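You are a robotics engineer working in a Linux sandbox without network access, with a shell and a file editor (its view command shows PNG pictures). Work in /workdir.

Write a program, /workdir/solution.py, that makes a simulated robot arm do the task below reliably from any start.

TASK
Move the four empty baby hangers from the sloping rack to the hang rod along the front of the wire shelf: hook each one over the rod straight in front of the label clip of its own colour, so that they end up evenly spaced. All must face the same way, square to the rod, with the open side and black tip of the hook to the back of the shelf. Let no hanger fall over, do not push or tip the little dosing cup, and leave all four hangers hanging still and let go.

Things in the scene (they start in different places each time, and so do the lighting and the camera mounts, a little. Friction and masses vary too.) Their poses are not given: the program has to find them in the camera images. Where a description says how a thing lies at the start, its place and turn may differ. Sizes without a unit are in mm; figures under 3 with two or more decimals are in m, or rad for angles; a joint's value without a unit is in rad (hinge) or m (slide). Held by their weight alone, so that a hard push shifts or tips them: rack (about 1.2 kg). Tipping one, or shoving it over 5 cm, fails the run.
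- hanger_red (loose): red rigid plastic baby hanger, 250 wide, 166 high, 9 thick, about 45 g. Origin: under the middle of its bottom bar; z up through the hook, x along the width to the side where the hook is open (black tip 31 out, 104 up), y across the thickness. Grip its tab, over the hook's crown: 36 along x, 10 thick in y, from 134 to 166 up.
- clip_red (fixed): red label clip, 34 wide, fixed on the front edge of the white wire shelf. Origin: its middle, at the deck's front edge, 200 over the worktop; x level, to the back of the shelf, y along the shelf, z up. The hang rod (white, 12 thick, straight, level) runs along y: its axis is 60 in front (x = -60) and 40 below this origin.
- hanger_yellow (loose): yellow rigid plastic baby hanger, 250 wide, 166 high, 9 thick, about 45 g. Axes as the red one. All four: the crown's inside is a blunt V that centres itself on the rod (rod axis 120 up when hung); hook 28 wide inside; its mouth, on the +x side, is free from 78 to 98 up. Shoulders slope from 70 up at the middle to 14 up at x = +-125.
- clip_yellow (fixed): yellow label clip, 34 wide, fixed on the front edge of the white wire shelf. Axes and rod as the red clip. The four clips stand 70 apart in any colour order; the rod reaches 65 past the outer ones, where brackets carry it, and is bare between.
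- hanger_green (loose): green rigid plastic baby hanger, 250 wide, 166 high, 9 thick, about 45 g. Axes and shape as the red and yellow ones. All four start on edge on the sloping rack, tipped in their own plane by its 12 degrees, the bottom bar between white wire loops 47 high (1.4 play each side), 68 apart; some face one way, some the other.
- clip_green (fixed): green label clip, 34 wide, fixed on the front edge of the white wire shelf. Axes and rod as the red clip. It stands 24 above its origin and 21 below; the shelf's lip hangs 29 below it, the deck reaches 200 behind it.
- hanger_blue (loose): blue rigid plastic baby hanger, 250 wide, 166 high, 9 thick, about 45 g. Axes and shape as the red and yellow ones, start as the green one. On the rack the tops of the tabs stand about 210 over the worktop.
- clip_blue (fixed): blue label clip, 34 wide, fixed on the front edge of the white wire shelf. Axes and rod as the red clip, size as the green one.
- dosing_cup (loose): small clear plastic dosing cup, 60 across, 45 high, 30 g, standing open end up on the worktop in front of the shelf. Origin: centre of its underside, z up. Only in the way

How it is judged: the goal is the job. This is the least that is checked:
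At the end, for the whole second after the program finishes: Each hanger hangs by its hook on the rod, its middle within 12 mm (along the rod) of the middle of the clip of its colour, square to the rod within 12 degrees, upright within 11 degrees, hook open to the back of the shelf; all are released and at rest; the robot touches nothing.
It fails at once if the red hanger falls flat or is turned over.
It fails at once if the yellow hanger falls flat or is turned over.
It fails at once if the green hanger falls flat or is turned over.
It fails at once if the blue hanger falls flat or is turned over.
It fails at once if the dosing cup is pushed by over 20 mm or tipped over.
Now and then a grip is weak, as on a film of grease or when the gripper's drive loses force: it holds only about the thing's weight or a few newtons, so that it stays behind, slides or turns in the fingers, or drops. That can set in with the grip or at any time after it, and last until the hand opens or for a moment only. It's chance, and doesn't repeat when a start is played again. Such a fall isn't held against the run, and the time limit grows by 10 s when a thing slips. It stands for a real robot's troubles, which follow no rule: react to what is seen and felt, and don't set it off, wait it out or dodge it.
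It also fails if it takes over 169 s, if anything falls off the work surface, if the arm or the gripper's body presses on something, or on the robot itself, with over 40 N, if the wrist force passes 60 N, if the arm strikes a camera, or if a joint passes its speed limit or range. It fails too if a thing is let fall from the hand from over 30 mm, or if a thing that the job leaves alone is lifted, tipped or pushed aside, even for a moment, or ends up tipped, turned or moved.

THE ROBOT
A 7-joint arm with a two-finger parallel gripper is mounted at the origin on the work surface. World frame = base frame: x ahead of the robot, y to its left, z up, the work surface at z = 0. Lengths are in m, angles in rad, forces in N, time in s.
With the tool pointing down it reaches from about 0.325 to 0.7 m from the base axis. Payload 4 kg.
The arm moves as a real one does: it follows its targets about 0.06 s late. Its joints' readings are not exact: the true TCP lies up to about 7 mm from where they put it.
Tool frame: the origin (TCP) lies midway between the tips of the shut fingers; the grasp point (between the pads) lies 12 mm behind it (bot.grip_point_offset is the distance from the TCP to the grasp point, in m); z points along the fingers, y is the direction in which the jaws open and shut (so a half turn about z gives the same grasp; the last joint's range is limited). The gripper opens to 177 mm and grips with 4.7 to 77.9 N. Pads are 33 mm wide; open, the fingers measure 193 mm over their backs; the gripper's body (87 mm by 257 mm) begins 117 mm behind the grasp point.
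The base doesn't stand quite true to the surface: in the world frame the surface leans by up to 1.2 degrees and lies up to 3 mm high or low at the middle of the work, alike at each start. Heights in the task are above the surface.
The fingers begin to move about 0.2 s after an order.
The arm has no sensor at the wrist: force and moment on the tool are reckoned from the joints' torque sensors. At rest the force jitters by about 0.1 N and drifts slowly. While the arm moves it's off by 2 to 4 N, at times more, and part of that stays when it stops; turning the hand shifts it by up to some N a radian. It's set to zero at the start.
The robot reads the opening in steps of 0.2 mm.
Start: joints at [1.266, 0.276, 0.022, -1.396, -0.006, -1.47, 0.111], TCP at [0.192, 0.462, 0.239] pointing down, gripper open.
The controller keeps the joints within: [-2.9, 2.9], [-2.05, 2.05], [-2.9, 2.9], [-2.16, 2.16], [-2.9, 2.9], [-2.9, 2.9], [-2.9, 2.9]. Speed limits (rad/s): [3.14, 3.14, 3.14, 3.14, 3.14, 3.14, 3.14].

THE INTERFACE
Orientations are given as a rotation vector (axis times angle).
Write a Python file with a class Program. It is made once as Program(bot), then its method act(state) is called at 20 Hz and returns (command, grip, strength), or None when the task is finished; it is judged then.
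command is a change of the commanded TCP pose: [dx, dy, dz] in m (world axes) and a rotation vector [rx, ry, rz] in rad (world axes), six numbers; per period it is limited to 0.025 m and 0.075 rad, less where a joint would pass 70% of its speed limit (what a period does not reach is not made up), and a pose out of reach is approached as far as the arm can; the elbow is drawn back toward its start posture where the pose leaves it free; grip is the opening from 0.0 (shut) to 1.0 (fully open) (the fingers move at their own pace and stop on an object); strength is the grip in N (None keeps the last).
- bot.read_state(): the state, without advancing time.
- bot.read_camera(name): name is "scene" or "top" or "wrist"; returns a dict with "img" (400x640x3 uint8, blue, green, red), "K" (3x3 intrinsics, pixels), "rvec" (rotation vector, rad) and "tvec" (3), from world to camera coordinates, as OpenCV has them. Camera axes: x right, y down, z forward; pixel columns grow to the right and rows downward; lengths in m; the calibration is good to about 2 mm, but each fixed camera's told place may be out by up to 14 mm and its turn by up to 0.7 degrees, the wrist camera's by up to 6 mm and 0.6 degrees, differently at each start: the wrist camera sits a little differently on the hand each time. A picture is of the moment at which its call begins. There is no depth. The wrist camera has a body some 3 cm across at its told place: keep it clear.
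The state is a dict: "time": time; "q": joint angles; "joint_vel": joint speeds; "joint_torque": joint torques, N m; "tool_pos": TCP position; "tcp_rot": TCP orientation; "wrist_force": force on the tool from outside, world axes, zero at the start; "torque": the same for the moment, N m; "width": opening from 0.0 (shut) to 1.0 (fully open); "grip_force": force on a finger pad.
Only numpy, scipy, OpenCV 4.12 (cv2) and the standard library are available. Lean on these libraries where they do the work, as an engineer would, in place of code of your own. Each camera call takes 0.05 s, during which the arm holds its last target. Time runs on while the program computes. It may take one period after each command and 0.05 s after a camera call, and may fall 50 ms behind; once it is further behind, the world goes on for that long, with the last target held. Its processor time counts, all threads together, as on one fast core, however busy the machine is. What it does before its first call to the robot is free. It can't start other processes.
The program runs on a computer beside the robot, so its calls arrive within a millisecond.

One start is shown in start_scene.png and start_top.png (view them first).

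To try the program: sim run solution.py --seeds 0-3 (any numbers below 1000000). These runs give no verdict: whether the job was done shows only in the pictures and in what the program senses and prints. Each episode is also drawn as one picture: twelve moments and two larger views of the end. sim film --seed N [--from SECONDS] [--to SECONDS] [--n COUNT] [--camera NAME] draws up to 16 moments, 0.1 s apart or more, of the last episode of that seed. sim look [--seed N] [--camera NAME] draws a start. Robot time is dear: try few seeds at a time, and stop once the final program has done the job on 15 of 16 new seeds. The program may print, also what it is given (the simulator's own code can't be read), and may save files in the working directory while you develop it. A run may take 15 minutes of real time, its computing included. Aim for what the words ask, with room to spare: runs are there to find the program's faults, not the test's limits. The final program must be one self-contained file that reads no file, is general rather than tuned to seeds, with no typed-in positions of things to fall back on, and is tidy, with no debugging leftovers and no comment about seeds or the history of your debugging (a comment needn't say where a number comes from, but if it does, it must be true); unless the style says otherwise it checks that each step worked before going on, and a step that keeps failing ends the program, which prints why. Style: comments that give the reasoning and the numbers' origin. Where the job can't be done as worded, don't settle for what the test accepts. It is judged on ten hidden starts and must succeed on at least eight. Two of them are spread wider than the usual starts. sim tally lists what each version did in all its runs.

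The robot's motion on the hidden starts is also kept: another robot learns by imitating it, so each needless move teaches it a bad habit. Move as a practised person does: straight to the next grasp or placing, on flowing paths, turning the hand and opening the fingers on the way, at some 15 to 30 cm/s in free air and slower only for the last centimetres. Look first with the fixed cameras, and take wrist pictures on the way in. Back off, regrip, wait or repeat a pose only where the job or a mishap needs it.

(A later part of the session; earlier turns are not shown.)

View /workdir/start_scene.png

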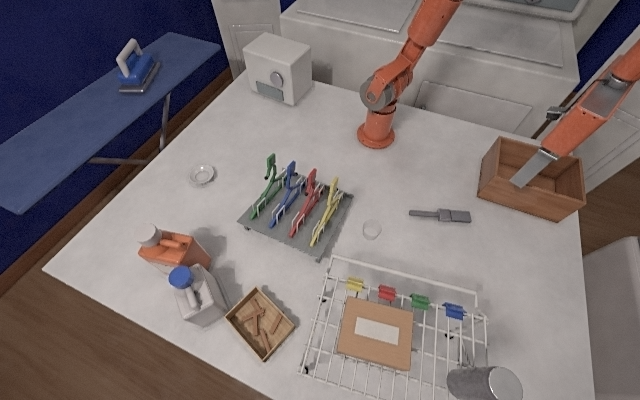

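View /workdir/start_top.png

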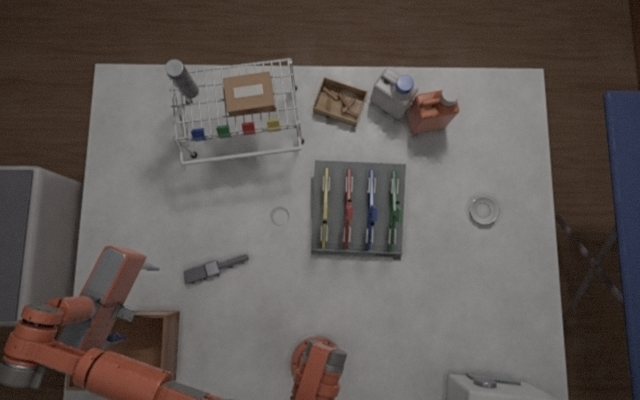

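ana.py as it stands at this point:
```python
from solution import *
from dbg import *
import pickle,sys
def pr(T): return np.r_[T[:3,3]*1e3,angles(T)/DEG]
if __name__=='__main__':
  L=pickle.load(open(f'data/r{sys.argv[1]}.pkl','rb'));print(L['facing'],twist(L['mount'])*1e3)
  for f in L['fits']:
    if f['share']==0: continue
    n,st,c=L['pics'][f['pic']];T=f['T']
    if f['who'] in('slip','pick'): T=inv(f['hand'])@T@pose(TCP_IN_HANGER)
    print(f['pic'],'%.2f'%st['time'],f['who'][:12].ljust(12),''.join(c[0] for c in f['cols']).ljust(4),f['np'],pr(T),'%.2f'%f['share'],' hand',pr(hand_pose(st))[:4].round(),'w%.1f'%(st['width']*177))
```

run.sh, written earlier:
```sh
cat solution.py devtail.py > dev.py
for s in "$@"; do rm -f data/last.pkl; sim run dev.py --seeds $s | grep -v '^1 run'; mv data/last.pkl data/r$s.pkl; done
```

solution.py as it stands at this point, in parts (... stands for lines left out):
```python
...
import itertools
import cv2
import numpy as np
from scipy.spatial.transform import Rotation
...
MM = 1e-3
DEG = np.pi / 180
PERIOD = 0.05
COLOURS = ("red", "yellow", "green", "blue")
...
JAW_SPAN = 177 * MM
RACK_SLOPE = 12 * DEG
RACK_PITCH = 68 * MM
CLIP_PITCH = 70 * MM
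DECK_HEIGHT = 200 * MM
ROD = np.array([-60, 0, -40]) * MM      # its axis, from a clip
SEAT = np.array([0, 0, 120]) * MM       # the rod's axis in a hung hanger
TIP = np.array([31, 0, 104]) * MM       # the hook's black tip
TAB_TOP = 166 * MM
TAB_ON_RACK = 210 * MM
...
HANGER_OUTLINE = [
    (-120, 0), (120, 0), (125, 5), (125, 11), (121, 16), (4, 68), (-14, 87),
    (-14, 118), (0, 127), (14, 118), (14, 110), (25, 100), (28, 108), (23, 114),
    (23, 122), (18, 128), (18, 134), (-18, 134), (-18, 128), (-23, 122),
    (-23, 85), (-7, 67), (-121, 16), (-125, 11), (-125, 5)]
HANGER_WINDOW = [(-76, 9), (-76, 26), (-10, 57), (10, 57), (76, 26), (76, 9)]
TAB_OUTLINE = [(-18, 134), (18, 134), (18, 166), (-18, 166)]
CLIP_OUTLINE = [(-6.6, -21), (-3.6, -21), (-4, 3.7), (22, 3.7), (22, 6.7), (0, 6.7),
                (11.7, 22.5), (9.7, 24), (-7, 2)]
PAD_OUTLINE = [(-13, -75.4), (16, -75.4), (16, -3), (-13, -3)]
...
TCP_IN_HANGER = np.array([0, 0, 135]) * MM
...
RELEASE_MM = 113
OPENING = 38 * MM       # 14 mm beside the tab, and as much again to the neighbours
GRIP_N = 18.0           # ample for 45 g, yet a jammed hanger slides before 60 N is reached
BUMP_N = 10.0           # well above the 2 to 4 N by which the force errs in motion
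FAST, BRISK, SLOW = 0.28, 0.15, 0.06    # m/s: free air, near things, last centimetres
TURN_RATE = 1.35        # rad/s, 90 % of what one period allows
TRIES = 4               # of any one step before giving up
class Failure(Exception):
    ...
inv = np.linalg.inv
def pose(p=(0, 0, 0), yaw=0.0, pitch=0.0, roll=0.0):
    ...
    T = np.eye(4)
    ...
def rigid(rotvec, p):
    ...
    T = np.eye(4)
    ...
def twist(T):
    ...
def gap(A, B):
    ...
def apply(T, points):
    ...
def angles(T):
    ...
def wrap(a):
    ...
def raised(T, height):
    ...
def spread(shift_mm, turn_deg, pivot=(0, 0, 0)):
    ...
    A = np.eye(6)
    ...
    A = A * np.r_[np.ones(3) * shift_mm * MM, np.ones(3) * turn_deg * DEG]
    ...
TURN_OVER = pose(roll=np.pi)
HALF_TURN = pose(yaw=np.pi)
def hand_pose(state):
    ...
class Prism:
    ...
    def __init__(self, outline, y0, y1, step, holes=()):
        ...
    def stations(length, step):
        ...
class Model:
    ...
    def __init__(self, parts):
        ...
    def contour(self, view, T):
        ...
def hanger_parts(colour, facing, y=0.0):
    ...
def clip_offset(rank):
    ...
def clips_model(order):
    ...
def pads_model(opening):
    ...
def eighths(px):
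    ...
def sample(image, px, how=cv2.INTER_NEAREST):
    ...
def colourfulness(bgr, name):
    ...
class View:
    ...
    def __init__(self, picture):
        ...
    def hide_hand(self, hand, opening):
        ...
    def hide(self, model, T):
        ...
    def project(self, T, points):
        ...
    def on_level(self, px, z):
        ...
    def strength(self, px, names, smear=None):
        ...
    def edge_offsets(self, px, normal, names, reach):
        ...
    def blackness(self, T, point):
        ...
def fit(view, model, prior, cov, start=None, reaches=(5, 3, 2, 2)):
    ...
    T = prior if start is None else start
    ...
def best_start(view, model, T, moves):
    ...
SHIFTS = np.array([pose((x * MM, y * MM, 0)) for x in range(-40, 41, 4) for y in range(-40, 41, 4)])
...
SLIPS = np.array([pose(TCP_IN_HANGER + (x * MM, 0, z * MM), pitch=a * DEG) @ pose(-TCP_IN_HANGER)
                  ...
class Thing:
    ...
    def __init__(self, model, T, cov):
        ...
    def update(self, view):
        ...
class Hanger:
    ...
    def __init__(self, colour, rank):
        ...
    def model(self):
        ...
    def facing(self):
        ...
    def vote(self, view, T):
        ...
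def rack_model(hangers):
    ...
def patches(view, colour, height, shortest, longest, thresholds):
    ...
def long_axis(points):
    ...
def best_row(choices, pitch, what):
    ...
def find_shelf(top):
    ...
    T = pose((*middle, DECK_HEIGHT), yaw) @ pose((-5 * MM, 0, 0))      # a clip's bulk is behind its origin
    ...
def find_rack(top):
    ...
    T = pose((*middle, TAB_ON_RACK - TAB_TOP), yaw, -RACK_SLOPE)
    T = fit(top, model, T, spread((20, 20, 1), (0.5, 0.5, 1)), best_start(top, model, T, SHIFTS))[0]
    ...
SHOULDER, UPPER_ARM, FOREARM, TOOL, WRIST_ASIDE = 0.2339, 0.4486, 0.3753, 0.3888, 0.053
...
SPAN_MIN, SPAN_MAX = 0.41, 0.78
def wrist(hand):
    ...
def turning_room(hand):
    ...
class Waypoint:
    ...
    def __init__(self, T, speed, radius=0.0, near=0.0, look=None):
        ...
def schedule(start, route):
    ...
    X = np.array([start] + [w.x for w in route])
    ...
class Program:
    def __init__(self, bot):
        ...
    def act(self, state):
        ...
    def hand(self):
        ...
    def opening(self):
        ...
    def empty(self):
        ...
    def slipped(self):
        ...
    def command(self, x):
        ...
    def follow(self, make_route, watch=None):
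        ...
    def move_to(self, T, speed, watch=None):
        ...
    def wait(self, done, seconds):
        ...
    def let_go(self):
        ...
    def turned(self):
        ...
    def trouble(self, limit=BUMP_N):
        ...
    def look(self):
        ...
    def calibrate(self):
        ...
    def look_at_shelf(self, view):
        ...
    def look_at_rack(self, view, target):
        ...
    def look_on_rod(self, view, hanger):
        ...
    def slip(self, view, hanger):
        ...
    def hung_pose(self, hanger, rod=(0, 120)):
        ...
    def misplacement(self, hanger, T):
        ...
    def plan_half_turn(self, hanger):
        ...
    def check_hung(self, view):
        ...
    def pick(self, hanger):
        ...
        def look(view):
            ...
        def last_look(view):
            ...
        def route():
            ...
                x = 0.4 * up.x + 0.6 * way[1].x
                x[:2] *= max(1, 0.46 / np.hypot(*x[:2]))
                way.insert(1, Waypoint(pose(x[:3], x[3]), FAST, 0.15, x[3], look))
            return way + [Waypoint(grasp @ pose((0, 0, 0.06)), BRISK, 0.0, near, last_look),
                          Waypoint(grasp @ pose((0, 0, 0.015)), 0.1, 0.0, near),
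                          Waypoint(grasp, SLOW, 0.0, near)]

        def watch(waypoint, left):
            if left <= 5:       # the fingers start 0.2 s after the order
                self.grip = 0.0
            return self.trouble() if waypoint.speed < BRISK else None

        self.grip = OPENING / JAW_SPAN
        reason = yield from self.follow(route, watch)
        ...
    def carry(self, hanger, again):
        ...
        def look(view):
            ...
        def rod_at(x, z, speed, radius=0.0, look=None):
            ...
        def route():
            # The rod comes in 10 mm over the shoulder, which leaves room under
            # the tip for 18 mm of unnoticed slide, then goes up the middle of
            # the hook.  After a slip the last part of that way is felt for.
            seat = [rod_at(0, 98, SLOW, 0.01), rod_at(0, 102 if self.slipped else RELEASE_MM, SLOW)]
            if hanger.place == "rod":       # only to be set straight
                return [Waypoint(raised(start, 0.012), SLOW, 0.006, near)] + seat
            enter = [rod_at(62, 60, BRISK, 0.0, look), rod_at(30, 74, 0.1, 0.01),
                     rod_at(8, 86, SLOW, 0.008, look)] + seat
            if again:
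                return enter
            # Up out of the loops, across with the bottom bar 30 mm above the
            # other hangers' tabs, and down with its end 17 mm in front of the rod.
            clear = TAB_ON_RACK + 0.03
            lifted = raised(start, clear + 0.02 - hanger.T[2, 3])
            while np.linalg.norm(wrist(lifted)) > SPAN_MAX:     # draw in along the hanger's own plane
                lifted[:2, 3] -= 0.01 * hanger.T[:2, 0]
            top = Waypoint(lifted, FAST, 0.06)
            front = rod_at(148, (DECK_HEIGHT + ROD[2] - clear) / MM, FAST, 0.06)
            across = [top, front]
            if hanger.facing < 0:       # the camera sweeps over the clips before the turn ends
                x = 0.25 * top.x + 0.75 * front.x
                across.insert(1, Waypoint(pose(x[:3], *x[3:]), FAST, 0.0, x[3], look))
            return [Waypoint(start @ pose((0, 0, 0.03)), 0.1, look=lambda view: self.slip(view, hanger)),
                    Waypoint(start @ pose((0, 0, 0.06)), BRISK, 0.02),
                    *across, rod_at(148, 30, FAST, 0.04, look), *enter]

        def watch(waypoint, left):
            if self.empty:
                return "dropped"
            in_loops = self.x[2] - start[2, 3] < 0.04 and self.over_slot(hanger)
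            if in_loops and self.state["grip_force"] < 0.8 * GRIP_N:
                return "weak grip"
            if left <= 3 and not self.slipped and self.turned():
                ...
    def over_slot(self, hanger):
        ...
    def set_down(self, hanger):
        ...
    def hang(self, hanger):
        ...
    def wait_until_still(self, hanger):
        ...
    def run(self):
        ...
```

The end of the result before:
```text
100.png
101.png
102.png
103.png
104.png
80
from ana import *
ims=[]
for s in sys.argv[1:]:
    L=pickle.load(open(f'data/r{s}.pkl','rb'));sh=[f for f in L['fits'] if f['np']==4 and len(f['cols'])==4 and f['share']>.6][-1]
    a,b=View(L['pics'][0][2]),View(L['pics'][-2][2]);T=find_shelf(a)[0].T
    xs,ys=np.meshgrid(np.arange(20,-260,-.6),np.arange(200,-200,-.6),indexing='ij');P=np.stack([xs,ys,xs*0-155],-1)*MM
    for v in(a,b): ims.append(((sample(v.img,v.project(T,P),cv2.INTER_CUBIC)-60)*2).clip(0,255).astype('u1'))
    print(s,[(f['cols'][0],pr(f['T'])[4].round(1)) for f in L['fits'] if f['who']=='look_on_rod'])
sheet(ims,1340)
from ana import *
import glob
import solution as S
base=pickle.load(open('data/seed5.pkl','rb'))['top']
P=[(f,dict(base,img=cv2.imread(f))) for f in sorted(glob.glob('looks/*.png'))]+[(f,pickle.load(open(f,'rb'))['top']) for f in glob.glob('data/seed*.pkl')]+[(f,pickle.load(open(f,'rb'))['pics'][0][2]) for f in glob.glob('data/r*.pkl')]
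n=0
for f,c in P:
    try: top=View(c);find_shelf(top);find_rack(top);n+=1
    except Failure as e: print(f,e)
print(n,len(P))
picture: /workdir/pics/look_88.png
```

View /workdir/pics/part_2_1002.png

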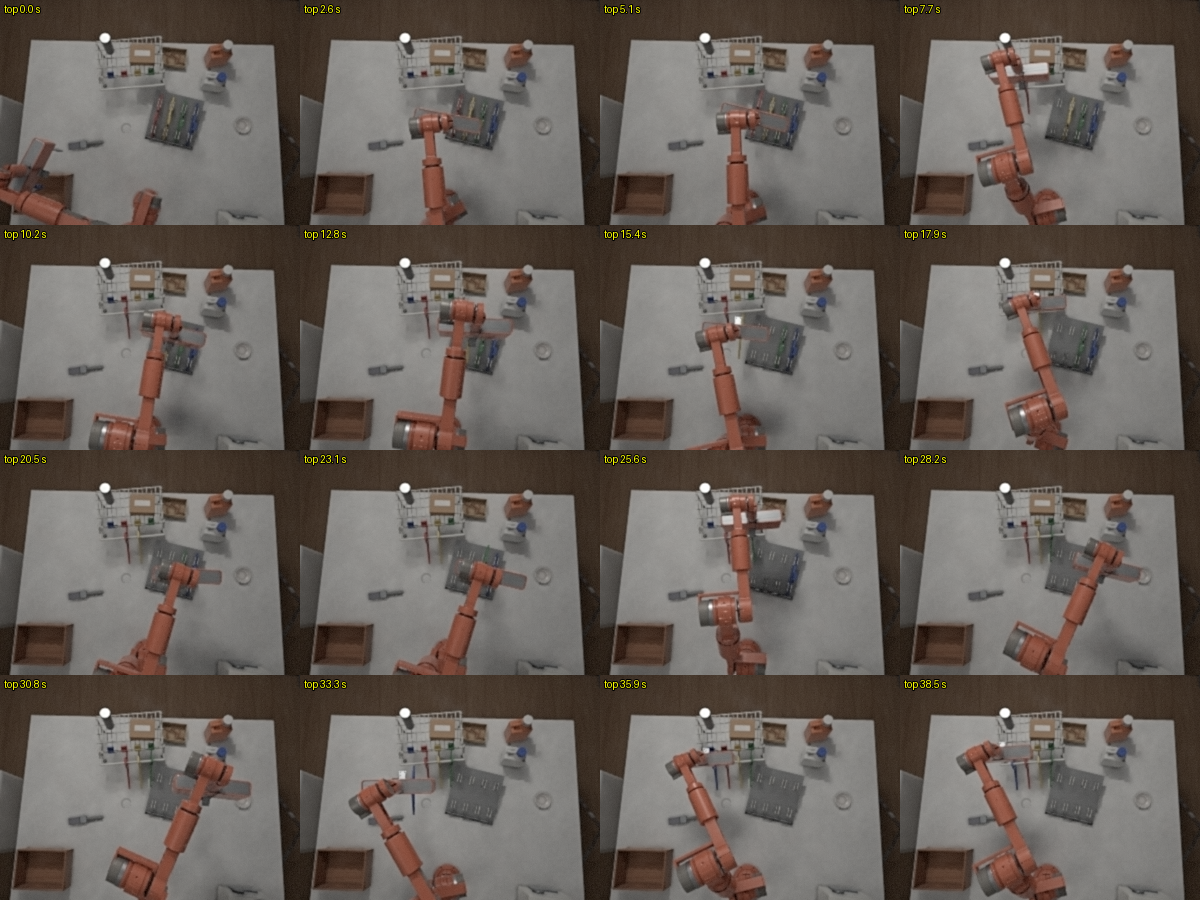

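```bash
cd /workdir && cp pics/look_88.png looks/1002.png && cat > lane.py <<'E'
from ana import *
import glob
base=pickle.load(open('data/seed5.pkl','rb'))['top']
P=[(f,dict(base,img=cv2.imread(f))) for f in sorted(glob.glob('looks/*.png'))]+[(f,pickle.load(open(f,'rb'))['top']) for f in glob.glob('data/seed*.pkl')]
out=[]
for f,c in P:
    top=View(c);sh,o=find_shelf(top);r,h=find_rack(top)
    T=inv(r.T)@sh.T
    def lane(x0,x1):
        p=apply(T,np.array([(x,-105,-160) for x in np.linspace(x0,x1,30)])*MM)/MM
        d=np.abs(p[:,:2])-(140,150)
        return np.max(d,1).min(), p[0].round()
    out.append((lane(-185,65)[0].round(),lane(-333,65)[0].round(),lane(-185,65)[1],f,np.round(angles(T)[0]/DEG)))
    if '1002' in f:
        xs,ys=np.meshgrid(np.arange(200,-200,-.6),np.arange(200,-200,-.6),indexing='ij');Q=np.stack([xs,ys,xs*0],-1)*MM
        cv2.imwrite('m.png',(sample(top.img,top.project(r.T,Q),cv2.INTER_CUBIC)*1.5).clip(0,255).astype('u1'))
out.sort(key=lambda a:a[0])
for o in out[:14]:print(o)
print(len(out),np.percentile([o[0] for o in out],[10,50,90]))
E
python3 lane.py
```

View /workdir/m.png

```text
(np.float64(-29.0), np.float64(-60.0), array([ 15., 121.,  -4.]), 'looks/1002.png', np.float64(19.0))
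(np.float64(1.0), np.float64(-4.0), array([-127.,  151.,   21.]), 'looks/114.png', np.float64(34.0))
(np.float64(10.0), np.float64(-11.0), array([-86., 160.,  18.]), 'looks/169.png', np.float64(32.0))
(np.float64(16.0), np.float64(-2.0), array([-104.,  166.,   19.]), 'looks/132.png', np.float64(29.0))
(np.float64(34.0), np.float64(31.0), array([-161.,  184.,   31.]), 'looks/108.png', np.float64(26.0))
(np.float64(34.0), np.float64(20.0), array([-125.,  184.,   25.]), 'looks/179.png', np.float64(23.0))
(np.float64(36.0), np.float64(18.0), array([-101.,  186.,   20.]), 'data/seed2.pkl', np.float64(20.0))
(np.float64(37.0), np.float64(23.0), array([-132.,  187.,   25.]), 'looks/175.png', np.float64(34.0))
(np.float64(38.0), np.float64(20.0), array([-127.,  188.,   26.]), 'looks/117.png', np.float64(28.0))
(np.float64(59.0), np.float64(53.0), array([-163.,  209.,   33.]), 'looks/103.png', np.float64(14.0))
(np.float64(67.0), np.float64(63.0), array([-186.,  217.,   35.]), 'looks/136.png', np.float64(19.0))
(np.float64(68.0), np.float64(36.0), array([-37., 218.,  12.]), 'looks/133.png', np.float64(14.0))
(np.float64(79.0), np.float64(44.0), array([-118.,  229.,   23.]), 'looks/122.png', np.float64(32.0))
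(np.float64(80.0), np.float64(74.0), array([-115.,  230.,   23.]), 'looks/130.png', np.float64(4.0))
93 [ 60.6 157.  268.8]
```

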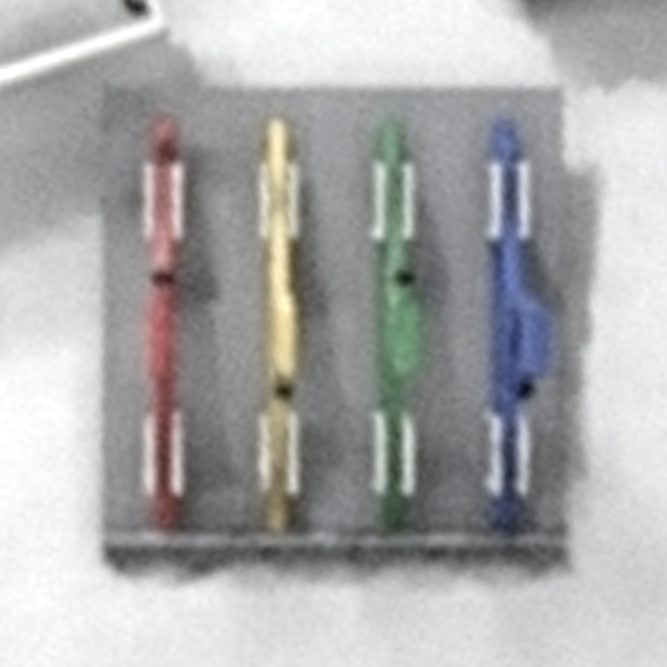

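```bash
cd /workdir && sim run solution.py --seeds 1008-1015
```

```text
seed 1008: ran (43.38 s, 0.08 s of it while the program computed)
  peaks (forces smoothed over 0.04 s; joint_speed as a share of its limit): {'wrist_N': 35.0, 'joint_speed': 0.4}
  printed:
    8.8 s, going for green: dropped
    blue hangs 1 mm from its clip's middle, 0 deg off square
    yellow hangs 0 mm from its clip's middle, 0 deg off square
    red hangs 1 mm from its clip's middle, 0 deg off square
    Not hung, fallen: green
seed 1009: ran (44.88 s, 0.08 s of it while the program computed)
  peaks (forces smoothed over 0.04 s; joint_speed as a share of its limit): {'wrist_N': 7.92, 'joint_speed': 0.45}
  printed:
    yellow hangs 2 mm from its clip's middle, 0 deg off square
    red hangs 2 mm from its clip's middle, 0 deg off square
    blue hangs 1 mm from its clip's middle, 0 deg off square
    green hangs 1 mm from its clip's middle, 0 deg off square
    All four hang on the rod.
seed 1010: ran (40.68 s, 0.07 s of it while the program computed)
  peaks (forces smoothed over 0.04 s; joint_speed as a share of its limit): {'wrist_N': 7.33, 'joint_speed': 0.72}
  printed:
    red hangs 1 mm from its clip's middle, 0 deg off square
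    green hangs 2 mm from its clip's middle, 0 deg off square
    blue hangs 2 mm from its clip's middle, 0 deg off square
    yellow hangs 6 mm from its clip's middle, 0 deg off square
    All four hang on the rod.
seed 1011: ran (43.83 s, 0.07 s of it while the program computed)
  peaks (forces smoothed over 0.04 s; joint_speed as a share of its limit): {'wrist_N': 8.08, 'joint_speed': 0.49}
  printed:
    yellow hangs 0 mm from its clip's middle, 1 deg off square
    blue hangs 2 mm from its clip's middle, 0 deg off square
    green hangs 0 mm from its clip's middle, 0 deg off square
    red hangs 0 mm from its clip's middle, 0 deg off square
    All four hang on the rod.
seed 1012: ran (40.46 s, 0.06 s of it while the program computed)
  peaks (forces smoothed over 0.04 s; joint_speed as a share of its limit): {'wrist_N': 37.99, 'joint_speed': 0.37}
  printed:
    7.8 s, going for green: dropped
    red hangs 1 mm from its clip's middle, 0 deg off square
    blue hangs 0 mm from its clip's middle, 0 deg off square
    yellow hangs 0 mm from its clip's middle, 0 deg off square
    Not hung, fallen: green
seed 1013: ran (42.23 s, 0.07 s of it while the program computed)
  peaks (forces smoothed over 0.04 s; joint_speed as a share of its limit): {'wrist_N': 7.88, 'joint_speed': 0.49}
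  printed:
    yellow hangs 1 mm from its clip's middle, 0 deg off square
    red hangs 0 mm from its clip's middle, 1 deg off square
    green hangs 1 mm from its clip's middle, 0 deg off square
    blue hangs 1 mm from its clip's middle, 1 deg off square
    All four hang on the rod.
seed 1014: ran (42.08 s, 0.08 s of it while the program computed)
  peaks (forces smoothed over 0.04 s; joint_speed as a share of its limit): {'wrist_N': 7.89, 'joint_speed': 0.66}
  printed:
    yellow hangs 2 mm from its clip's middle, 0 deg off square
    green hangs 0 mm from its clip's middle, 0 deg off square
    red hangs 1 mm from its clip's middle, 0 deg off square
    blue hangs 1 mm from its clip's middle, 0 deg off square
    All four hang on the rod.
seed 1015: ran (44.37 s, 0.07 s of it while the program computed)
  peaks (forces smoothed over 0.04 s; joint_speed as a share of its limit): {'wrist_N': 7.44, 'joint_speed': 0.38}
  printed:
    red hangs 0 mm from its clip's middle, 0 deg off square
    green hangs 0 mm from its clip's middle, 0 deg off square
    yellow hangs 0 mm from its clip's middle, 0 deg off square
    blue hangs 1 mm from its clip's middle, 0 deg off square
    All four hang on the rod.
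seed 1008 drawn, picture: /workdir/pics/film_45_1008.png
seed 1009 drawn, picture: /workdir/pics/film_45_1009.png
seed 1010 drawn, picture: /workdir/pics/film_45_1010.png
seed 1011 drawn, picture: /workdir/pics/film_45_1011.png
seed 1012 drawn, picture: /workdir/pics/film_45_1012.png
seed 1013 drawn, picture: /workdir/pics/film_45_1013.png
seed 1014 drawn, picture: /workdir/pics/film_45_1014.png
seed 1015 drawn, picture: /workdir/pics/film_45_1015.png
8 run
```

```bash
cd /workdir && sim film --seed 1008 --camera wrist --from 4 --to 9.2 --n 16; sim film --seed 1008 --camera scene --from 4 --to 9.5 --n 16; sim film --seed 1012 --camera wrist --from 3.5 --to 8.2 --n 16;  sim film --seed 1012 --camera scene --from 3.5 --to 8.5 --n 16; cat run.sh devtail.py ana.py
```

View /workdir/pics/film_45_1008.png

View /workdir/pics/film_45_1012.png

```text
picture: /workdir/pics/part_3_1008.png
picture: /workdir/pics/part_4_1008.png
picture: /workdir/pics/part_5_1012.png
picture: /workdir/pics/part_6_1012.png
cat solution.py devtail.py > dev.py
for s in "$@"; do rm -f data/last.pkl; sim run dev.py --seeds $s | grep -v '^1 run'; mv data/last.pkl data/r$s.pkl; done

import pickle,time as _t
_P=Program
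_fit=fit
_LOG=dict(st=[],pics=[],fits=[],cmd=[])
def fit(view,model,prior,cov,start=None,reaches=(5,3,2,2)):
    r=_fit(view,model,prior,cov,start,reaches)
    import sys
    f=sys._getframe(1)
    _LOG['fits'].append(dict(pic=len(_LOG['pics'])-1,who=f.f_code.co_name,cols=list(dict.fromkeys(model.colour.tolist())),np=len(model.prisms),T=r[0],cov=r[1],share=r[2],prior=prior,vT=view.T,hand=getattr(view,'hand',None)))
    return r
class _Bot:
    def __init__(s,b): s.b=b;s.grip_point_offset=b.grip_point_offset
    def read_state(s): return s.b.read_state()
    def read_camera(s,n):
        st=s.b.read_state();c=s.b.read_camera(n);_LOG['pics'].append((n,st,c));return c
class Program(_P):
    def __init__(s,bot): super().__init__(_Bot(bot))
    def act(s,st):
        _LOG['st'].append(st)
        try: r=super().act(st)
        except Exception:
            import traceback;print(traceback.format_exc());r=None
        _LOG['cmd'].append((s.x,s.grip))
        if r is None:
            _LOG['mount']=s.mount
            _LOG['facing']={h.colour:(h.facing,h.votes) for h in getattr(s,'hangers',[])}
            for n in('scene','top','wrist'): s.bot.read_camera(n)
            pickle.dump(_LOG,open('/workdir/data/last.pkl','wb'))
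        return r
from solution import *
from dbg import *
import pickle,sys
def pr(T): return np.r_[T[:3,3]*1e3,angles(T)/DEG]
if __name__=='__main__':
  L=pickle.load(open(f'data/r{sys.argv[1]}.pkl','rb'));print(L['facing'],twist(L['mount'])*1e3)
  for f in L['fits']:
    if f['share']==0: continue
    n,st,c=L['pics'][f['pic']];T=f['T']
    if f['who'] in('slip','pick'): T=inv(f['hand'])@T@pose(TCP_IN_HANGER)
    print(f['pic'],'%.2f'%st['time'],f['who'][:12].ljust(12),''.join(c[0] for c in f['cols']).ljust(4),f['np'],pr(T),'%.2f'%f['share'],' hand',pr(hand_pose(st))[:4].round(),'w%.1f'%(st['width']*177))
```

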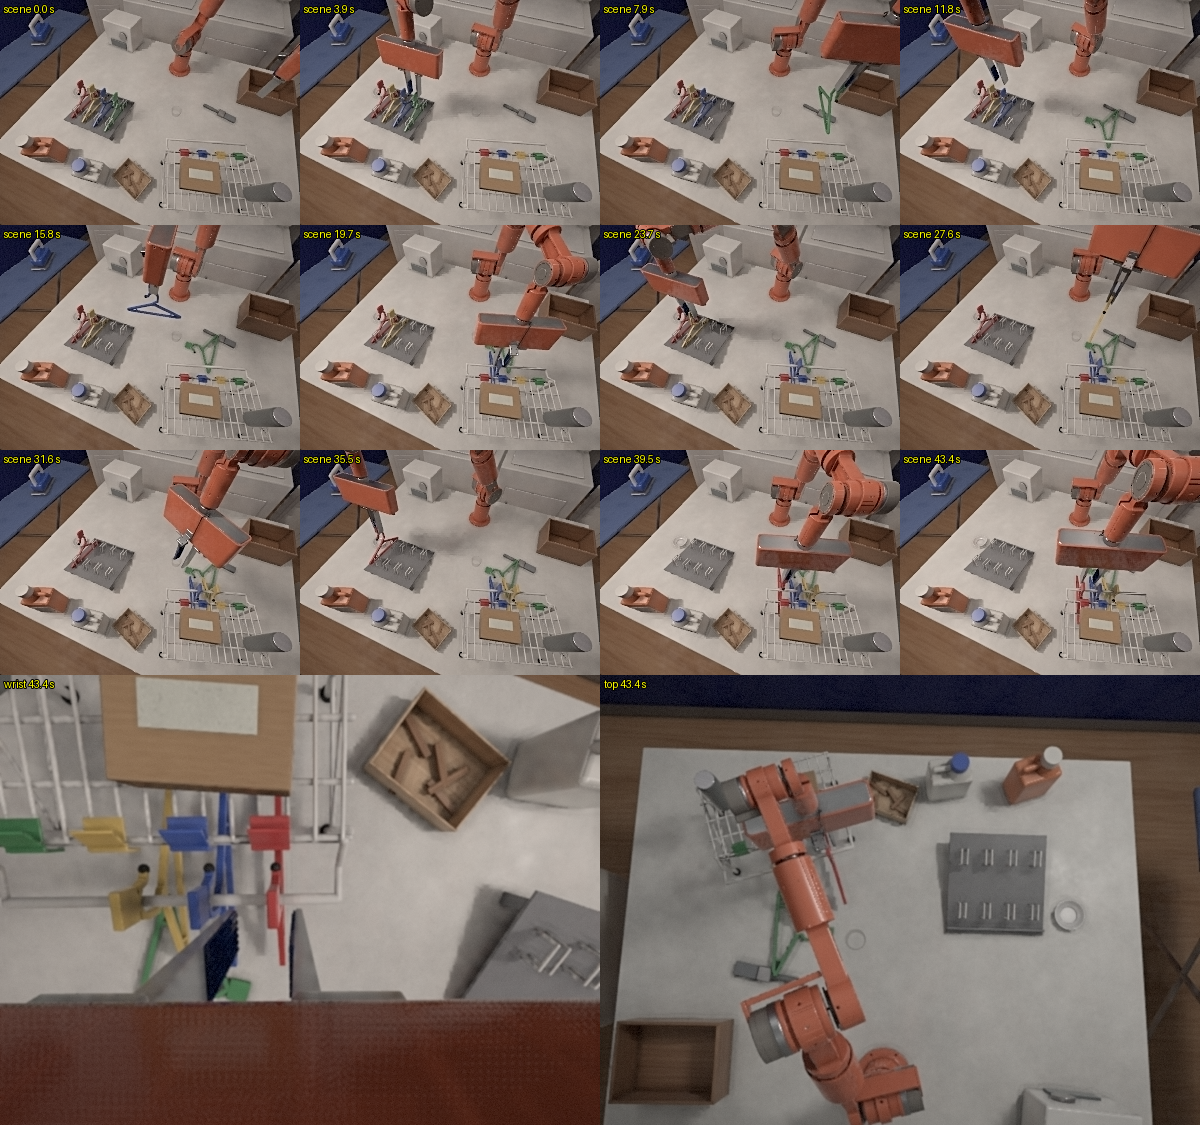

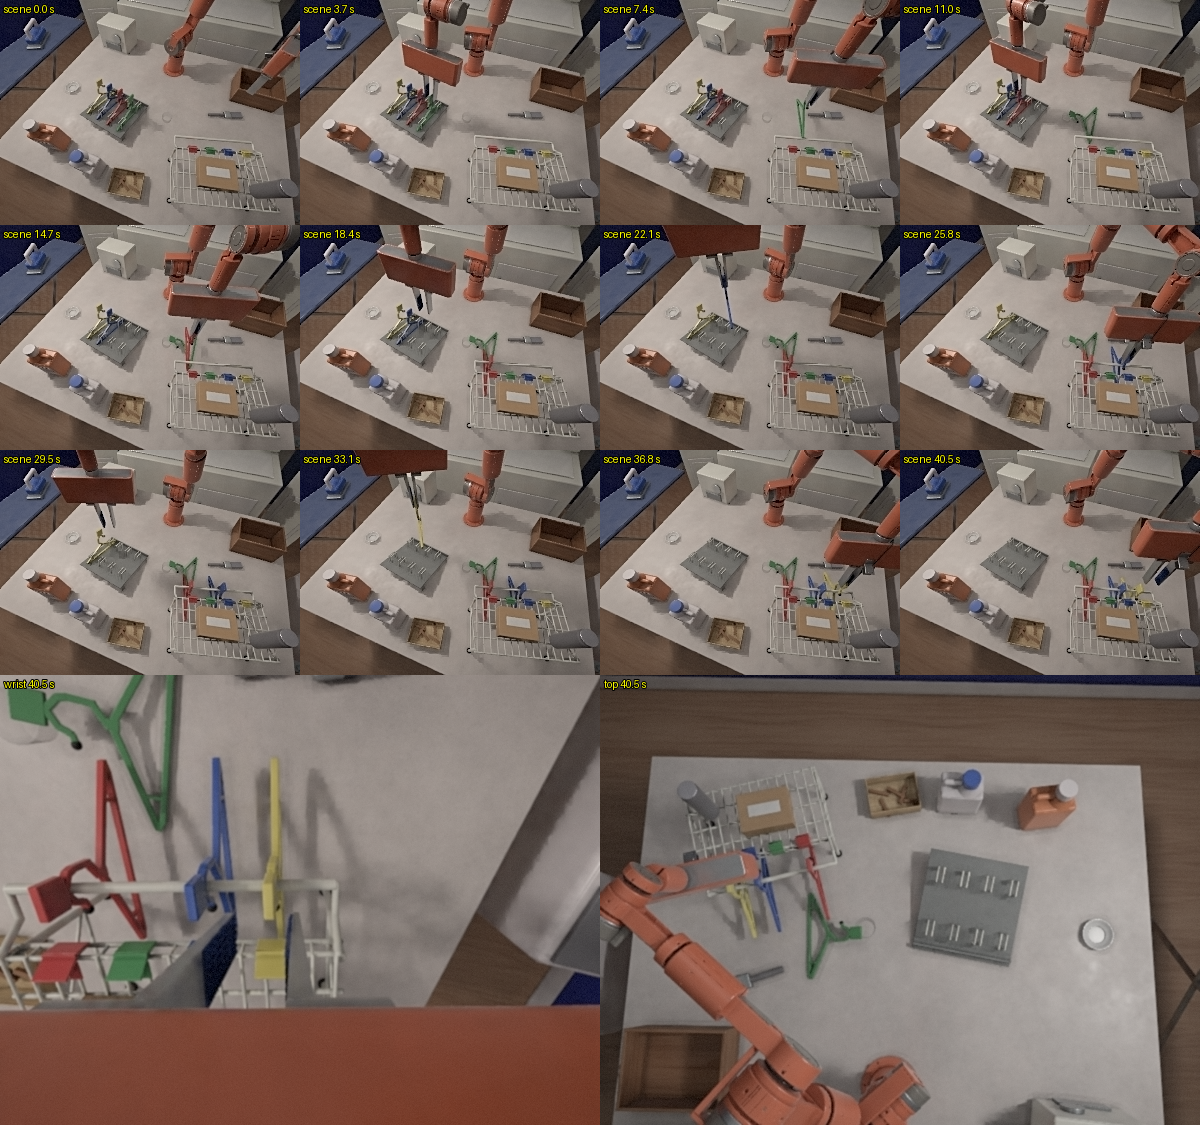

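View /workdir/pics/part_3_1008.png

View /workdir/pics/part_5_1012.png

View /workdir/pics/part_6_1012.png

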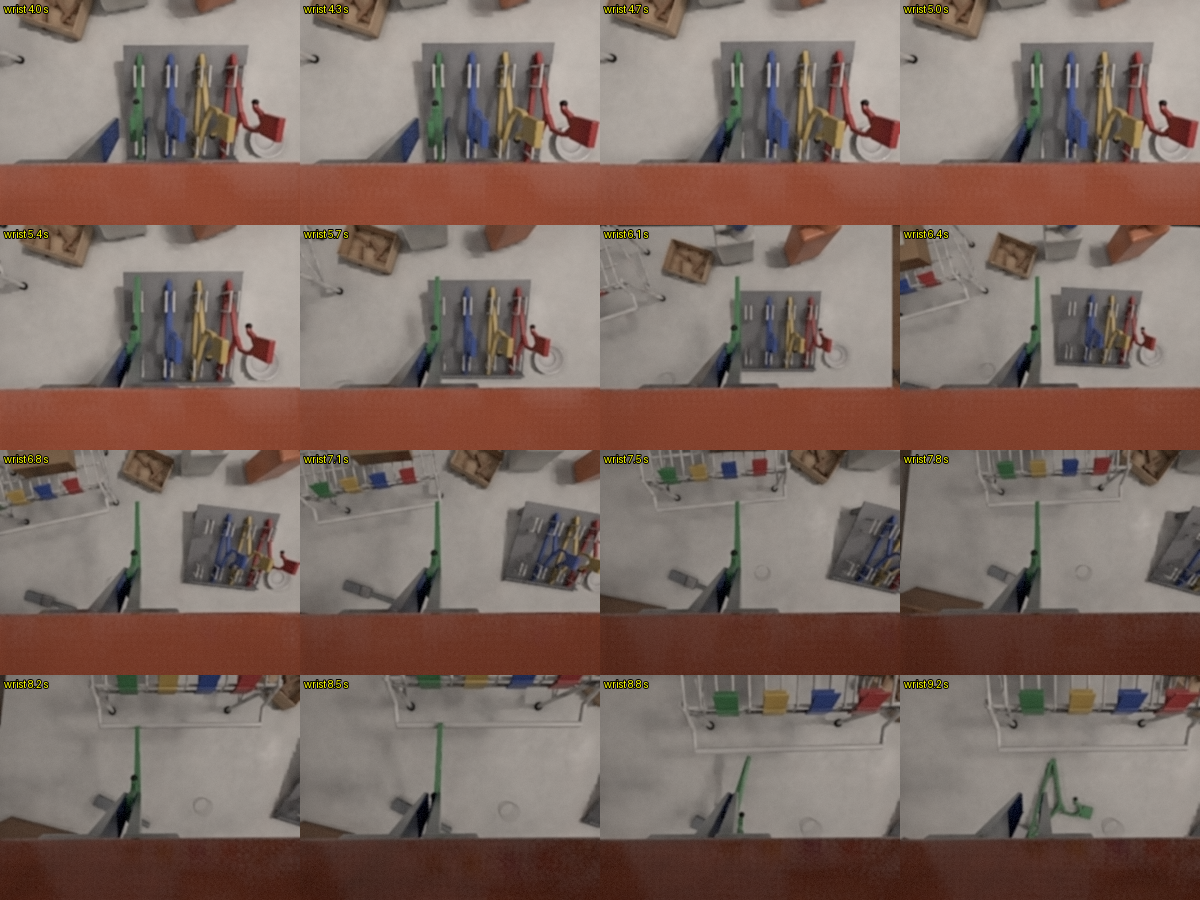

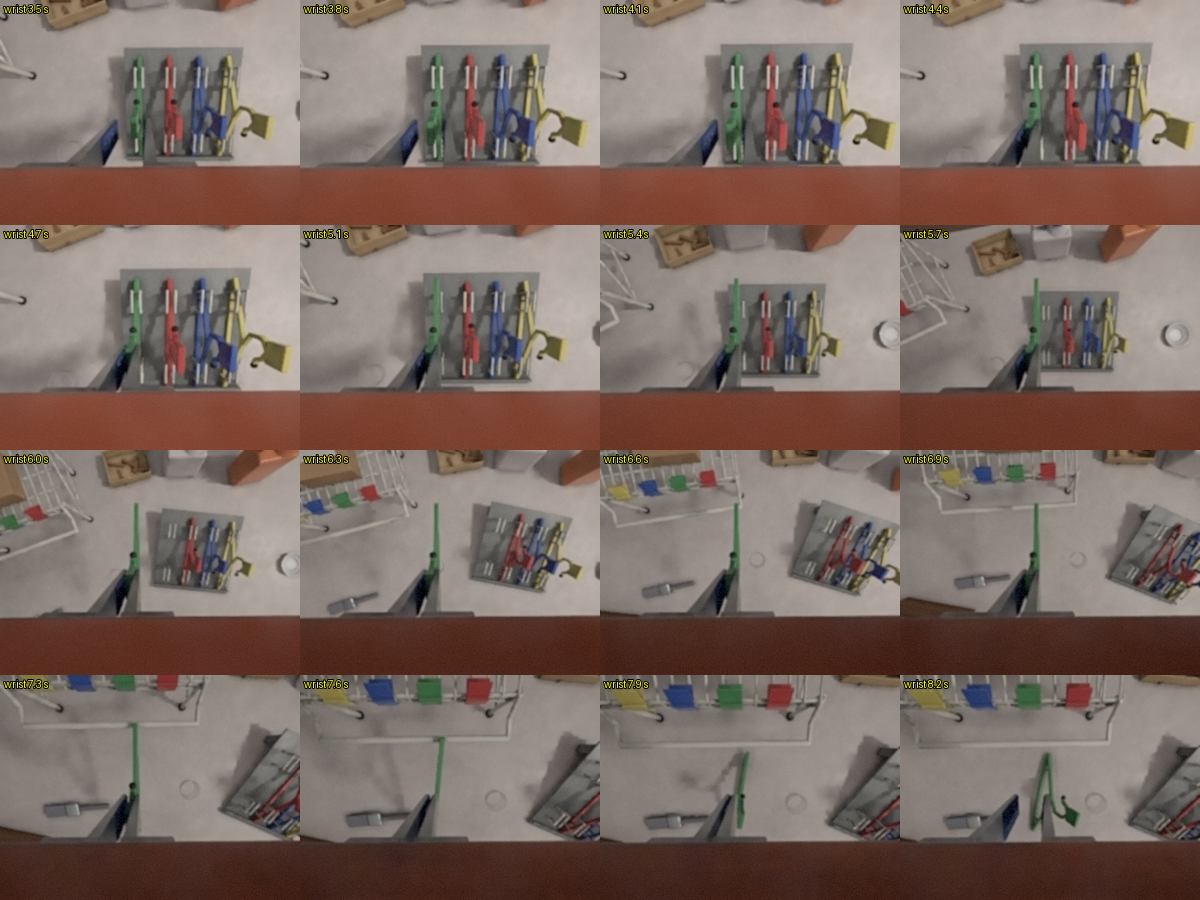

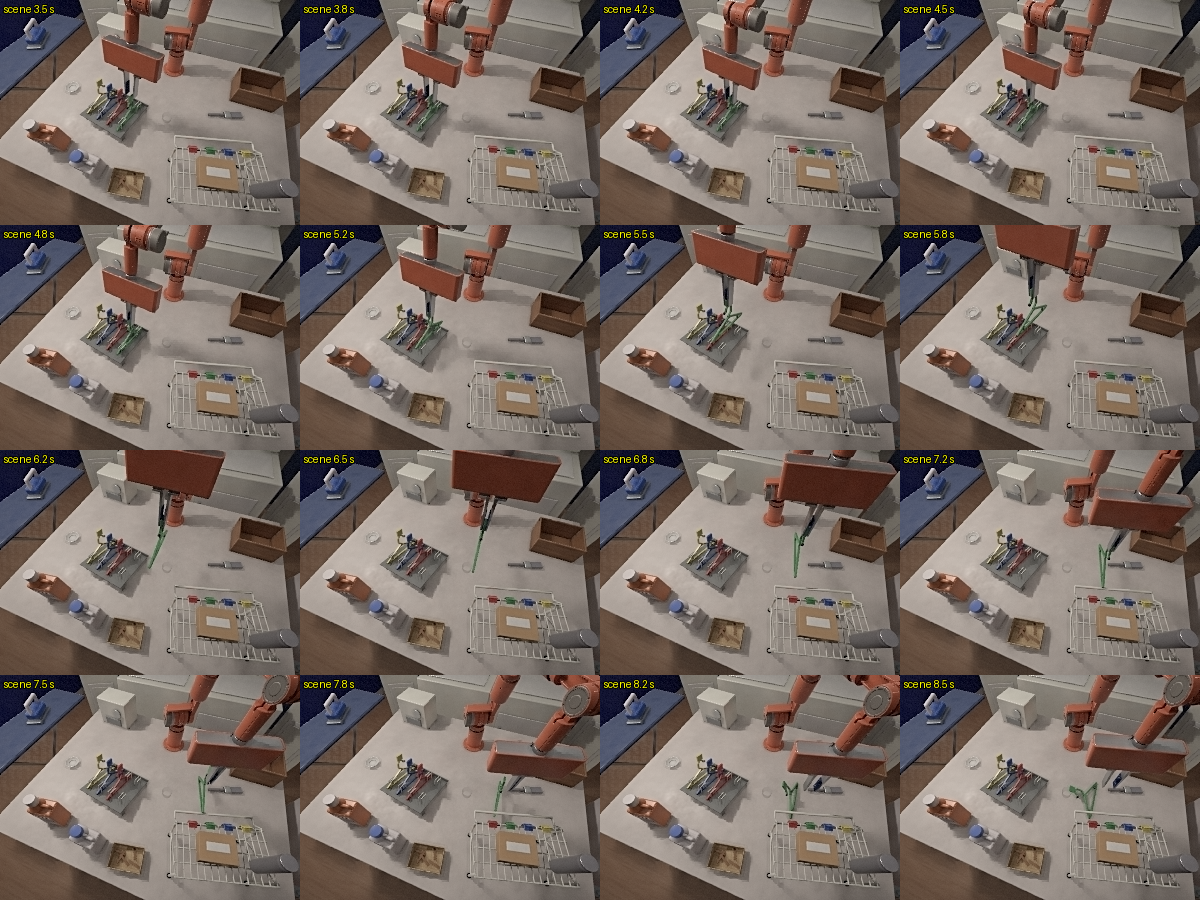

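```bash
cd /workdir && cat > clr.py <<'E'
from ana import *
O=np.array(HANGER_OUTLINE,float).astype('f4')
for s in sys.argv[1:]:
    L=pickle.load(open(f'data/r{s}.pkl','rb'))
    tm=lambda f:L['pics'][f['pic']][1]['time']
    sh=[f for f in L['fits'] if f['who']=='update' and f['np']==4 and len(f['cols'])==4 and f['share']>.5]
    top=find_shelf(View(L['pics'][0][2]))[0].T
    print('seed',s,'top error',pr(inv(sh[-1]['T'])@top).round(1)[:4],'first wrist fix t',round(tm(sh[0]),2), [ (round(tm(f),1),pr(inv(sh[-1]['T'])@f['T'])[0].round()) for f in sh[:4]])
    st=L['st'];u=np.zeros(3);J=[]
    for a in st: J.append(np.linalg.norm(a['wrist_force']-u));u+=.1*(a['wrist_force']-u)
    J=np.minimum(J,np.roll(J,1))
    for g in [f for f in L['fits'] if f['who']=='pick']:
        held=inv(g['hand'])@g['T'];fc=L['facing'][g['cols'][0]][0];R=[];jm=0
        for a,j in zip(st,J):
            if a['time']<tm(g)+.5: continue
            if a['width']*177>13 or a['width']*177<7:break
            S=min(sh,key=lambda f:abs(tm(f)-a['time']-.6))['T']
            H=inv(hand_pose(a)@held)@S;p=apply(H,ROD);d=H[:3,1];p=(p-d*p[1]/d[1])/MM;x,z=p[0]*fc,p[2]
            if 70<x<200 and -60<z<70 and abs(d[1])>.9: R.append((-cv2.pointPolygonTest(O,(x,z),True)-6,x,z,a['time']))
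            if x>70: jm=max(jm,j)
        if R: print('  ',g['cols'][0],fc,'min clr,x,z,t',np.round(min(R),1),'max jolt %.1f'%jm)
E
python3 clr.py 4 10 7 8 11 0 2 3; cat fake.py
```

```text
seed 4 top error [-10.3  -7.1  -1.1  -1.5] first wrist fix t 1.88 [(1.9, np.float64(2.0)), (2.8, np.float64(3.0)), (3.1, np.float64(3.0)), (6.8, np.float64(2.0))]
   red 1 min clr,x,z,t [  4.5 131.   20.3   6.9] max jolt 3.0
   yellow -1 min clr,x,z,t [  6.5 130.9  23.7  16. ] max jolt 2.7
   green 1 min clr,x,z,t [  6.4 134.1  19.6  25.6] max jolt 2.2
   blue -1 min clr,x,z,t [  6.6 131.3  23.2  35.6] max jolt 4.3
seed 10 top error [ 0.5 -4.5 -2.7 -0.9] first wrist fix t 1.98 [(2.0, np.float64(2.0)), (8.0, np.float64(-0.0)), (8.6, np.float64(-0.0)), (9.3, np.float64(-0.0))]
   green 1 min clr,x,z,t [-2.4 70.9 42.3  5.2] max jolt 2.6
   red 1 min clr,x,z,t [-19.3  89.9  15.2  15.4] max jolt 3.3
   blue -1 min clr,x,z,t [  4.9 128.4  24.   27.8] max jolt 2.7
   yellow -1 min clr,x,z,t [  6.  130.4  23.5  38.7] max jolt 3.2
seed 7 top error [-2.5 -7.6 -2.  -0.4] first wrist fix t 11.91 [(11.9, np.float64(1.0)), (13.1, np.float64(0.0)), (13.6, np.float64(0.0)), (14.4, np.float64(0.0))]
   green 1 min clr,x,z,t [ 49.3 167.2  46.8   6.7] max jolt 2.8
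   green 1 min clr,x,z,t [  3.9 127.4  23.6  13.2] max jolt 3.4
   red 1 min clr,x,z,t [  5.9 136.9  10.1  23.1] max jolt 3.0
   blue -1 min clr,x,z,t [  6.1 124.1  27.8  37.1] max jolt 4.6
   yellow -1 min clr,x,z,t [20.  79.8 62.7 48.5] max jolt 4.3
seed 8 top error [ -0.3 -14.3  -3.2  -0.9] first wrist fix t 1.75 [(1.8, np.float64(3.0)), (2.6, np.float64(3.0)), (5.8, np.float64(2.0)), (6.5, np.float64(2.0))]
   red 1 min clr,x,z,t [  4.5 134.   -0.4   5. ] max jolt 4.6
   green 1 min clr,x,z,t [  4.5 128.2  23.6  15.5] max jolt 3.2
   blue -1 min clr,x,z,t [  6.9 124.2  28.7  26. ] max jolt 3.6
   yellow -1 min clr,x,z,t [  7.  129.9  25.5  37. ] max jolt 3.2
seed 11 top error [-17.4  -6.4  -0.6  -0.5] first wrist fix t 2.1 [(2.1, np.float64(3.0)), (3.1, np.float64(4.0)), (3.5, np.float64(3.0)), (6.6, np.float64(2.0))]
   red 1 min clr,x,z,t [ -2.3 120.5  20.3   7.6] max jolt 7.8
   green 1 min clr,x,z,t [  7.6 133.   22.8  16. ] max jolt 3.3
   yellow -1 min clr,x,z,t [  7.3 127.8  27.4  25.4] max jolt 3.9
   blue -1 min clr,x,z,t [  4.8 127.4  24.7  35.9] max jolt 2.9
seed 0 top error [ 7.4 -7.7 -1.2 -1. ] first wrist fix t 3.15 [(3.1, np.float64(8.0)), (6.9, np.float64(3.0)), (7.9, np.float64(1.0)), (8.4, np.float64(0.0))]
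   red 1 min clr,x,z,t [  5.3 130.1  22.7   8. ] max jolt 5.3
   green 1 min clr,x,z,t [  5.5 131.3  21.6  17.6] max jolt 3.0
   yellow -1 min clr,x,z,t [  8.5 131.4  26.   28.1] max jolt 3.5
   blue -1 min clr,x,z,t [  7.7 138.7  11.3  39.2] max jolt 3.4
seed 2 top error [14.1 -6.1 -1.4 -0.4] first wrist fix t 1.76 [(1.8, np.float64(1.0)), (2.6, np.float64(3.0)), (3.0, np.float64(2.0)), (7.0, np.float64(1.0))]
   blue -1 min clr,x,z,t [ 4.1 75.4 47.3  8.4] max jolt 3.2
   red 1 min clr,x,z,t [-15.5  96.3  16.6  15.6] max jolt 4.3
   green 1 min clr,x,z,t [ -7.8 121.6  12.3  24.6] max jolt 3.4
   yellow -1 min clr,x,z,t [ -1.2 126.1  17.3  40.3] max jolt 3.7
seed 3 top error [ -3.3 -14.3   1.5  -0.7] first wrist fix t 6.71 [(6.7, np.float64(2.0)), (7.5, np.float64(1.0)), (8.1, np.float64(0.0)), (8.8, np.float64(-1.0))]
   red 1 min clr,x,z,t [  6.6 131.4  23.2   7.6] max jolt 3.8
   green 1 min clr,x,z,t [  6.  130.7  23.2  16.9] max jolt 5.3
   blue -1 min clr,x,z,t [  2.2 129.2  18.8  27.1] max jolt 4.6
   yellow -1 min clr,x,z,t [  8.8 139.7  12.6  37.4] max jolt 3.5
import solution as S,arm,sys,io,contextlib
from solution import *
from multiprocessing import Pool
np.set_printoptions(precision=2,suppress=True,linewidth=200)
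class Bot:
    def __init__(s): s.q=arm.Q0.copy();s.qs=[s.q,s.q];s.t=0;s.w=1;s.g=1
    def read_state(s):
        T=arm.fk(s.qs[-2])[0];return dict(time=s.t,q=s.q,tool_pos=T[:3,3],tcp_rot=twist(T)[3:],width=max(s.g,10/177),grip_force=18*(s.g==0),wrist_force=np.zeros(3))
    def step(s,c):
        T=arm.fk(s.q)[0];c=c.copy();c[:3]/=max(1,np.linalg.norm(c[:3])/.025);c[3:]/=max(1,np.linalg.norm(c[3:])/.075)
        G=rigid(c[3:],(0,0,0))@T;G[:3,3]=T[:3,3]+c[:3]
        s.q=arm.step(s.q,G,.027,np.array([0,1,1,1,1,1,0]));s.qs.append(s.q);s.t+=.05
    def read_camera(s,n): s.qs.append(s.q);s.t+=.05
class V:
    def __init__(s,*a):pass
    def hide(s,*a):pass
    def project(s,*a):return np.zeros((3,2))
class P(Program):
    def look(s): s.bot.read_camera(0);v=V();v.hand=hand_pose(s.state);return v
    def calibrate(s):pass
    def look_at_shelf(s,v):pass
    def look_at_rack(s,v,h): s.rack.seen=True;return True
    def look_on_rod(s,v,h): s.res.append(np.r_[s.misplacement(h,h.T)[0]*1e3,s.misplacement(h,h.T)[1]/DEG,h.lean/DEG*(h.facing<0)]);return True
    def slip(s,v,h):pass
S.View=V;S.fit=lambda v,m,T,c,*a:(T,c,0)
def one(seed):
    r=np.random.default_rng(seed)
    sh=pose((r.uniform(.47,.71),r.uniform(.06,.36),.2),r.uniform(-5,22)*DEG);rk=pose((r.uniform(.37,.6),r.uniform(-.38,-.08),.035),r.uniform(-28,6)*DEG,-RACK_SLOPE)
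    if max(np.hypot(*apply(sh,np.array([-.06,.105,0]))[:2]),np.hypot(*apply(rk,np.array([0,-.102,.15]))[:2]))>.72 or np.hypot(*apply(rk,np.array([0,.102,.15]))[:2])<.35: return None
    H=[Hanger(c,i) for i,c in enumerate(COLOURS)]
    for h,f in zip(H,r.permutation([1,1,-1,-1])):h.T=rk@h.slot;h.votes=f
    S.find_shelf=lambda t:(Thing(None,sh,0),list(r.permutation(COLOURS)));S.find_rack=lambda t:(Thing(None,rk,0),H)
    b=Bot();p=P(b);p.res=[];out=io.StringIO();lag=0;low=0
    with contextlib.redirect_stdout(out):
        while b.t<169:
            c=p.act(b.read_state())
            if c is None:break
            b.g=c[1];b.step(c[0]);l=np.linalg.norm(p.lag[:3]);lag=max(lag,l)
            if p.x[2]<.24:low=max(low,l)
    Q=np.array(b.qs);res=np.array(p.res).reshape(-1,7);msg=[l for l in out.getvalue().splitlines() if 'hangs' not in l and 'All four' not in l]
    return seed,sh[:2,3],round(angles(sh)[0]/DEG),round(b.t),'q1',Q[:,0].min().round(2),Q[:,0].max().round(2),'q3',abs(Q[:,2]).max().round(2),'lag',round(lag*1e3),round(low*1e3),'err',abs(res[:,:3]).max(initial=0).round(1),abs(res[:,3]).max(initial=0).round(1),res[:,6],msg[:2]
if __name__=='__main__':
    with Pool(4) as pool:
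        for r in pool.map(one,range(int(sys.argv[1]))):
            if r is None: continue
            if len(sys.argv)>2 or r[-1] or r[6]>1.7 or r[10]>10 or r[11]>6 or r[13]>2.5 or r[14]>4.5 or r[5]<-1.3 or r[8]>1.25: print(*r)
```

```bash
cd /workdir && cp solution.py v9.py && python3 - <<'E'
s=open('solution.py').read()
old=s[s.index("            # Up out of the loops, across with the bottom bar 30 mm above the"):s.index("        def watch(waypoint, left):\n            if self.empty:")]
new='''            # Up out of the loops, across with the bottom bar 30 mm above the
            # other hangers' tabs, and down in front of the rod.
            clear = TAB_ON_RACK + 0.03
            lifted = raised(start, clear + 0.02 - hanger.T[2, 3])
            while np.linalg.norm(wrist(lifted)) > SPAN_MAX:     # draw in along the hanger's own plane
                lifted[:2, 3] -= 0.01 * hanger.T[:2, 0]
            top = Waypoint(lifted, FAST, 0.06)
            # Half the hanger and half the rod make 131 mm.  Another 30 allow for
            # the rounded corners, and 20 more for the top camera's error until
            # the wrist camera has seen the shelf.
            stand_off = 161 if self.shelf.seen else 181
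            front = rod_at(stand_off, (DECK_HEIGHT + ROD[2] - clear) / MM, FAST, 0.06)
            # Here the camera passes over the clips, with or without a half
            # turn, early enough to correct the way down.
            x = 0.25 * top.x + 0.75 * front.x
            return [Waypoint(start @ pose((0, 0, 0.03)), 0.1, look=lambda view: self.slip(view, hanger)),
                    Waypoint(start @ pose((0, 0, 0.06)), BRISK, 0.02), top,
                    Waypoint(pose(x[:3], *x[3:]), FAST, 0.0, x[3], look), front,
                    rod_at(stand_off, 48, FAST, 0.04, look), *enter]

'''
open('solution.py','w').write(s.replace(old,new))
f=open('fake.py').read()
f=f.replace("def look_at_shelf(s,v):pass","def look_at_shelf(s,v): s.shelf.seen=True")
f=f.replace("lag=0;low=0","lag=0;low=0;clr=99;O=np.array(HANGER_OUTLINE,'f4')")
f=f.replace("            if p.x[2]<.24:low=max(low,l)","""            if p.x[2]<.24:low=max(low,l)
            if b.g==0 and p.held is not None and p.script.gi_yieldfrom is not None and p.script.gi_yieldfrom.gi_yieldfrom.__name__=='carry':
                h=p.script.gi_frame.f_locals['hanger'];G=inv(hand_pose(b.read_state())@p.held)@sh;q=apply(G,ROD);d=G[:3,1];t=q[1]/d[1];q=(q-d*t)/MM
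                if abs(t)<.18 and q[0]*h.facing>85: clr=min(clr,-cv2.pointPolygonTest(O,(q[0]*h.facing,q[2]),True)-6)""")
f=f.replace("res[:,6],msg[:2]","res[:,6],round(clr,1),msg[:2]")
f=f[:f.index("if __name__")]+'''if __name__=='__main__':
    with Pool(4) as pool: R=[r for r in pool.map(one,range(int(sys.argv[1]))) if r]
    print(len(R),'clearance',np.percentile([r[-2] for r in R],[0,2,10,50,100]),'time',np.mean([r[3] for r in R]))
    bad=[r for r in R if r[-1] or r[6]>1.7 or r[10]>10 or r[11]>6 or r[13]>9 or r[14]>4.5 or r[5]<-1.3 or r[8]>1.25]
    print(len(bad),'flagged')
    for r in bad[:12]+sorted(R,key=lambda r:r[-2])[:3]: print(*r)
'''
open('fake.py','w').write(f)
open('fake9.py','w').write(f.replace('import solution as S','import v9 as S').replace('from solution import','from v9 import'))
E
export OMP_NUM_THREADS=1 OPENBLAS_NUM_THREADS=1; time python3 fake9.py 200; python3 fake.py 200
```

```text
182 clearance [-16.1    3.4    5.8    6.45   7.4 ] time 39.934065934065934
0 flagged
46 [0.69 0.08] 2 37 q1 -0.39 1.27 q3 0.62 lag 3 2 err 7.4 2.0 [ 0.  0. 12. 12. 12. 12. 12.] -16.1 []
103 [0.55 0.13] 0 38 q1 -0.32 1.27 q3 0.41 lag 3 2 err 7.5 1.5 [12.  0.  0.  0.  0.  0.  0.] -12.1 []
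60 [0.55 0.07] -4 38 q1 -0.31 1.27 q3 0.37 lag 3 2 err 7.5 0.0 [ 0. 12.  0.  0.  0.  0.  0.] -10.4 []
182 clearance [-16.1   10.41  16.7   17.    18.1 ] time 40.489010989010985
0 flagged
46 [0.69 0.08] 2 38 q1 -0.39 1.27 q3 0.62 lag 3 2 err 7.4 2.0 [ 0.  0. 12. 12. 12. 12. 12.] -16.1 []
103 [0.55 0.13] 0 39 q1 -0.32 1.27 q3 0.41 lag 3 2 err 7.4 1.6 [12.  0.  0.  0.  0.  0.  0.] -12.1 []
60 [0.55 0.07] -4 38 q1 -0.31 1.27 q3 0.37 lag 3 2 err 7.4 0.0 [ 0. 12.  0.  0.  0.  0.  0.] -10.4 []

real	0m43.042s
user	2m41.205s
sys	0m0.172s
```

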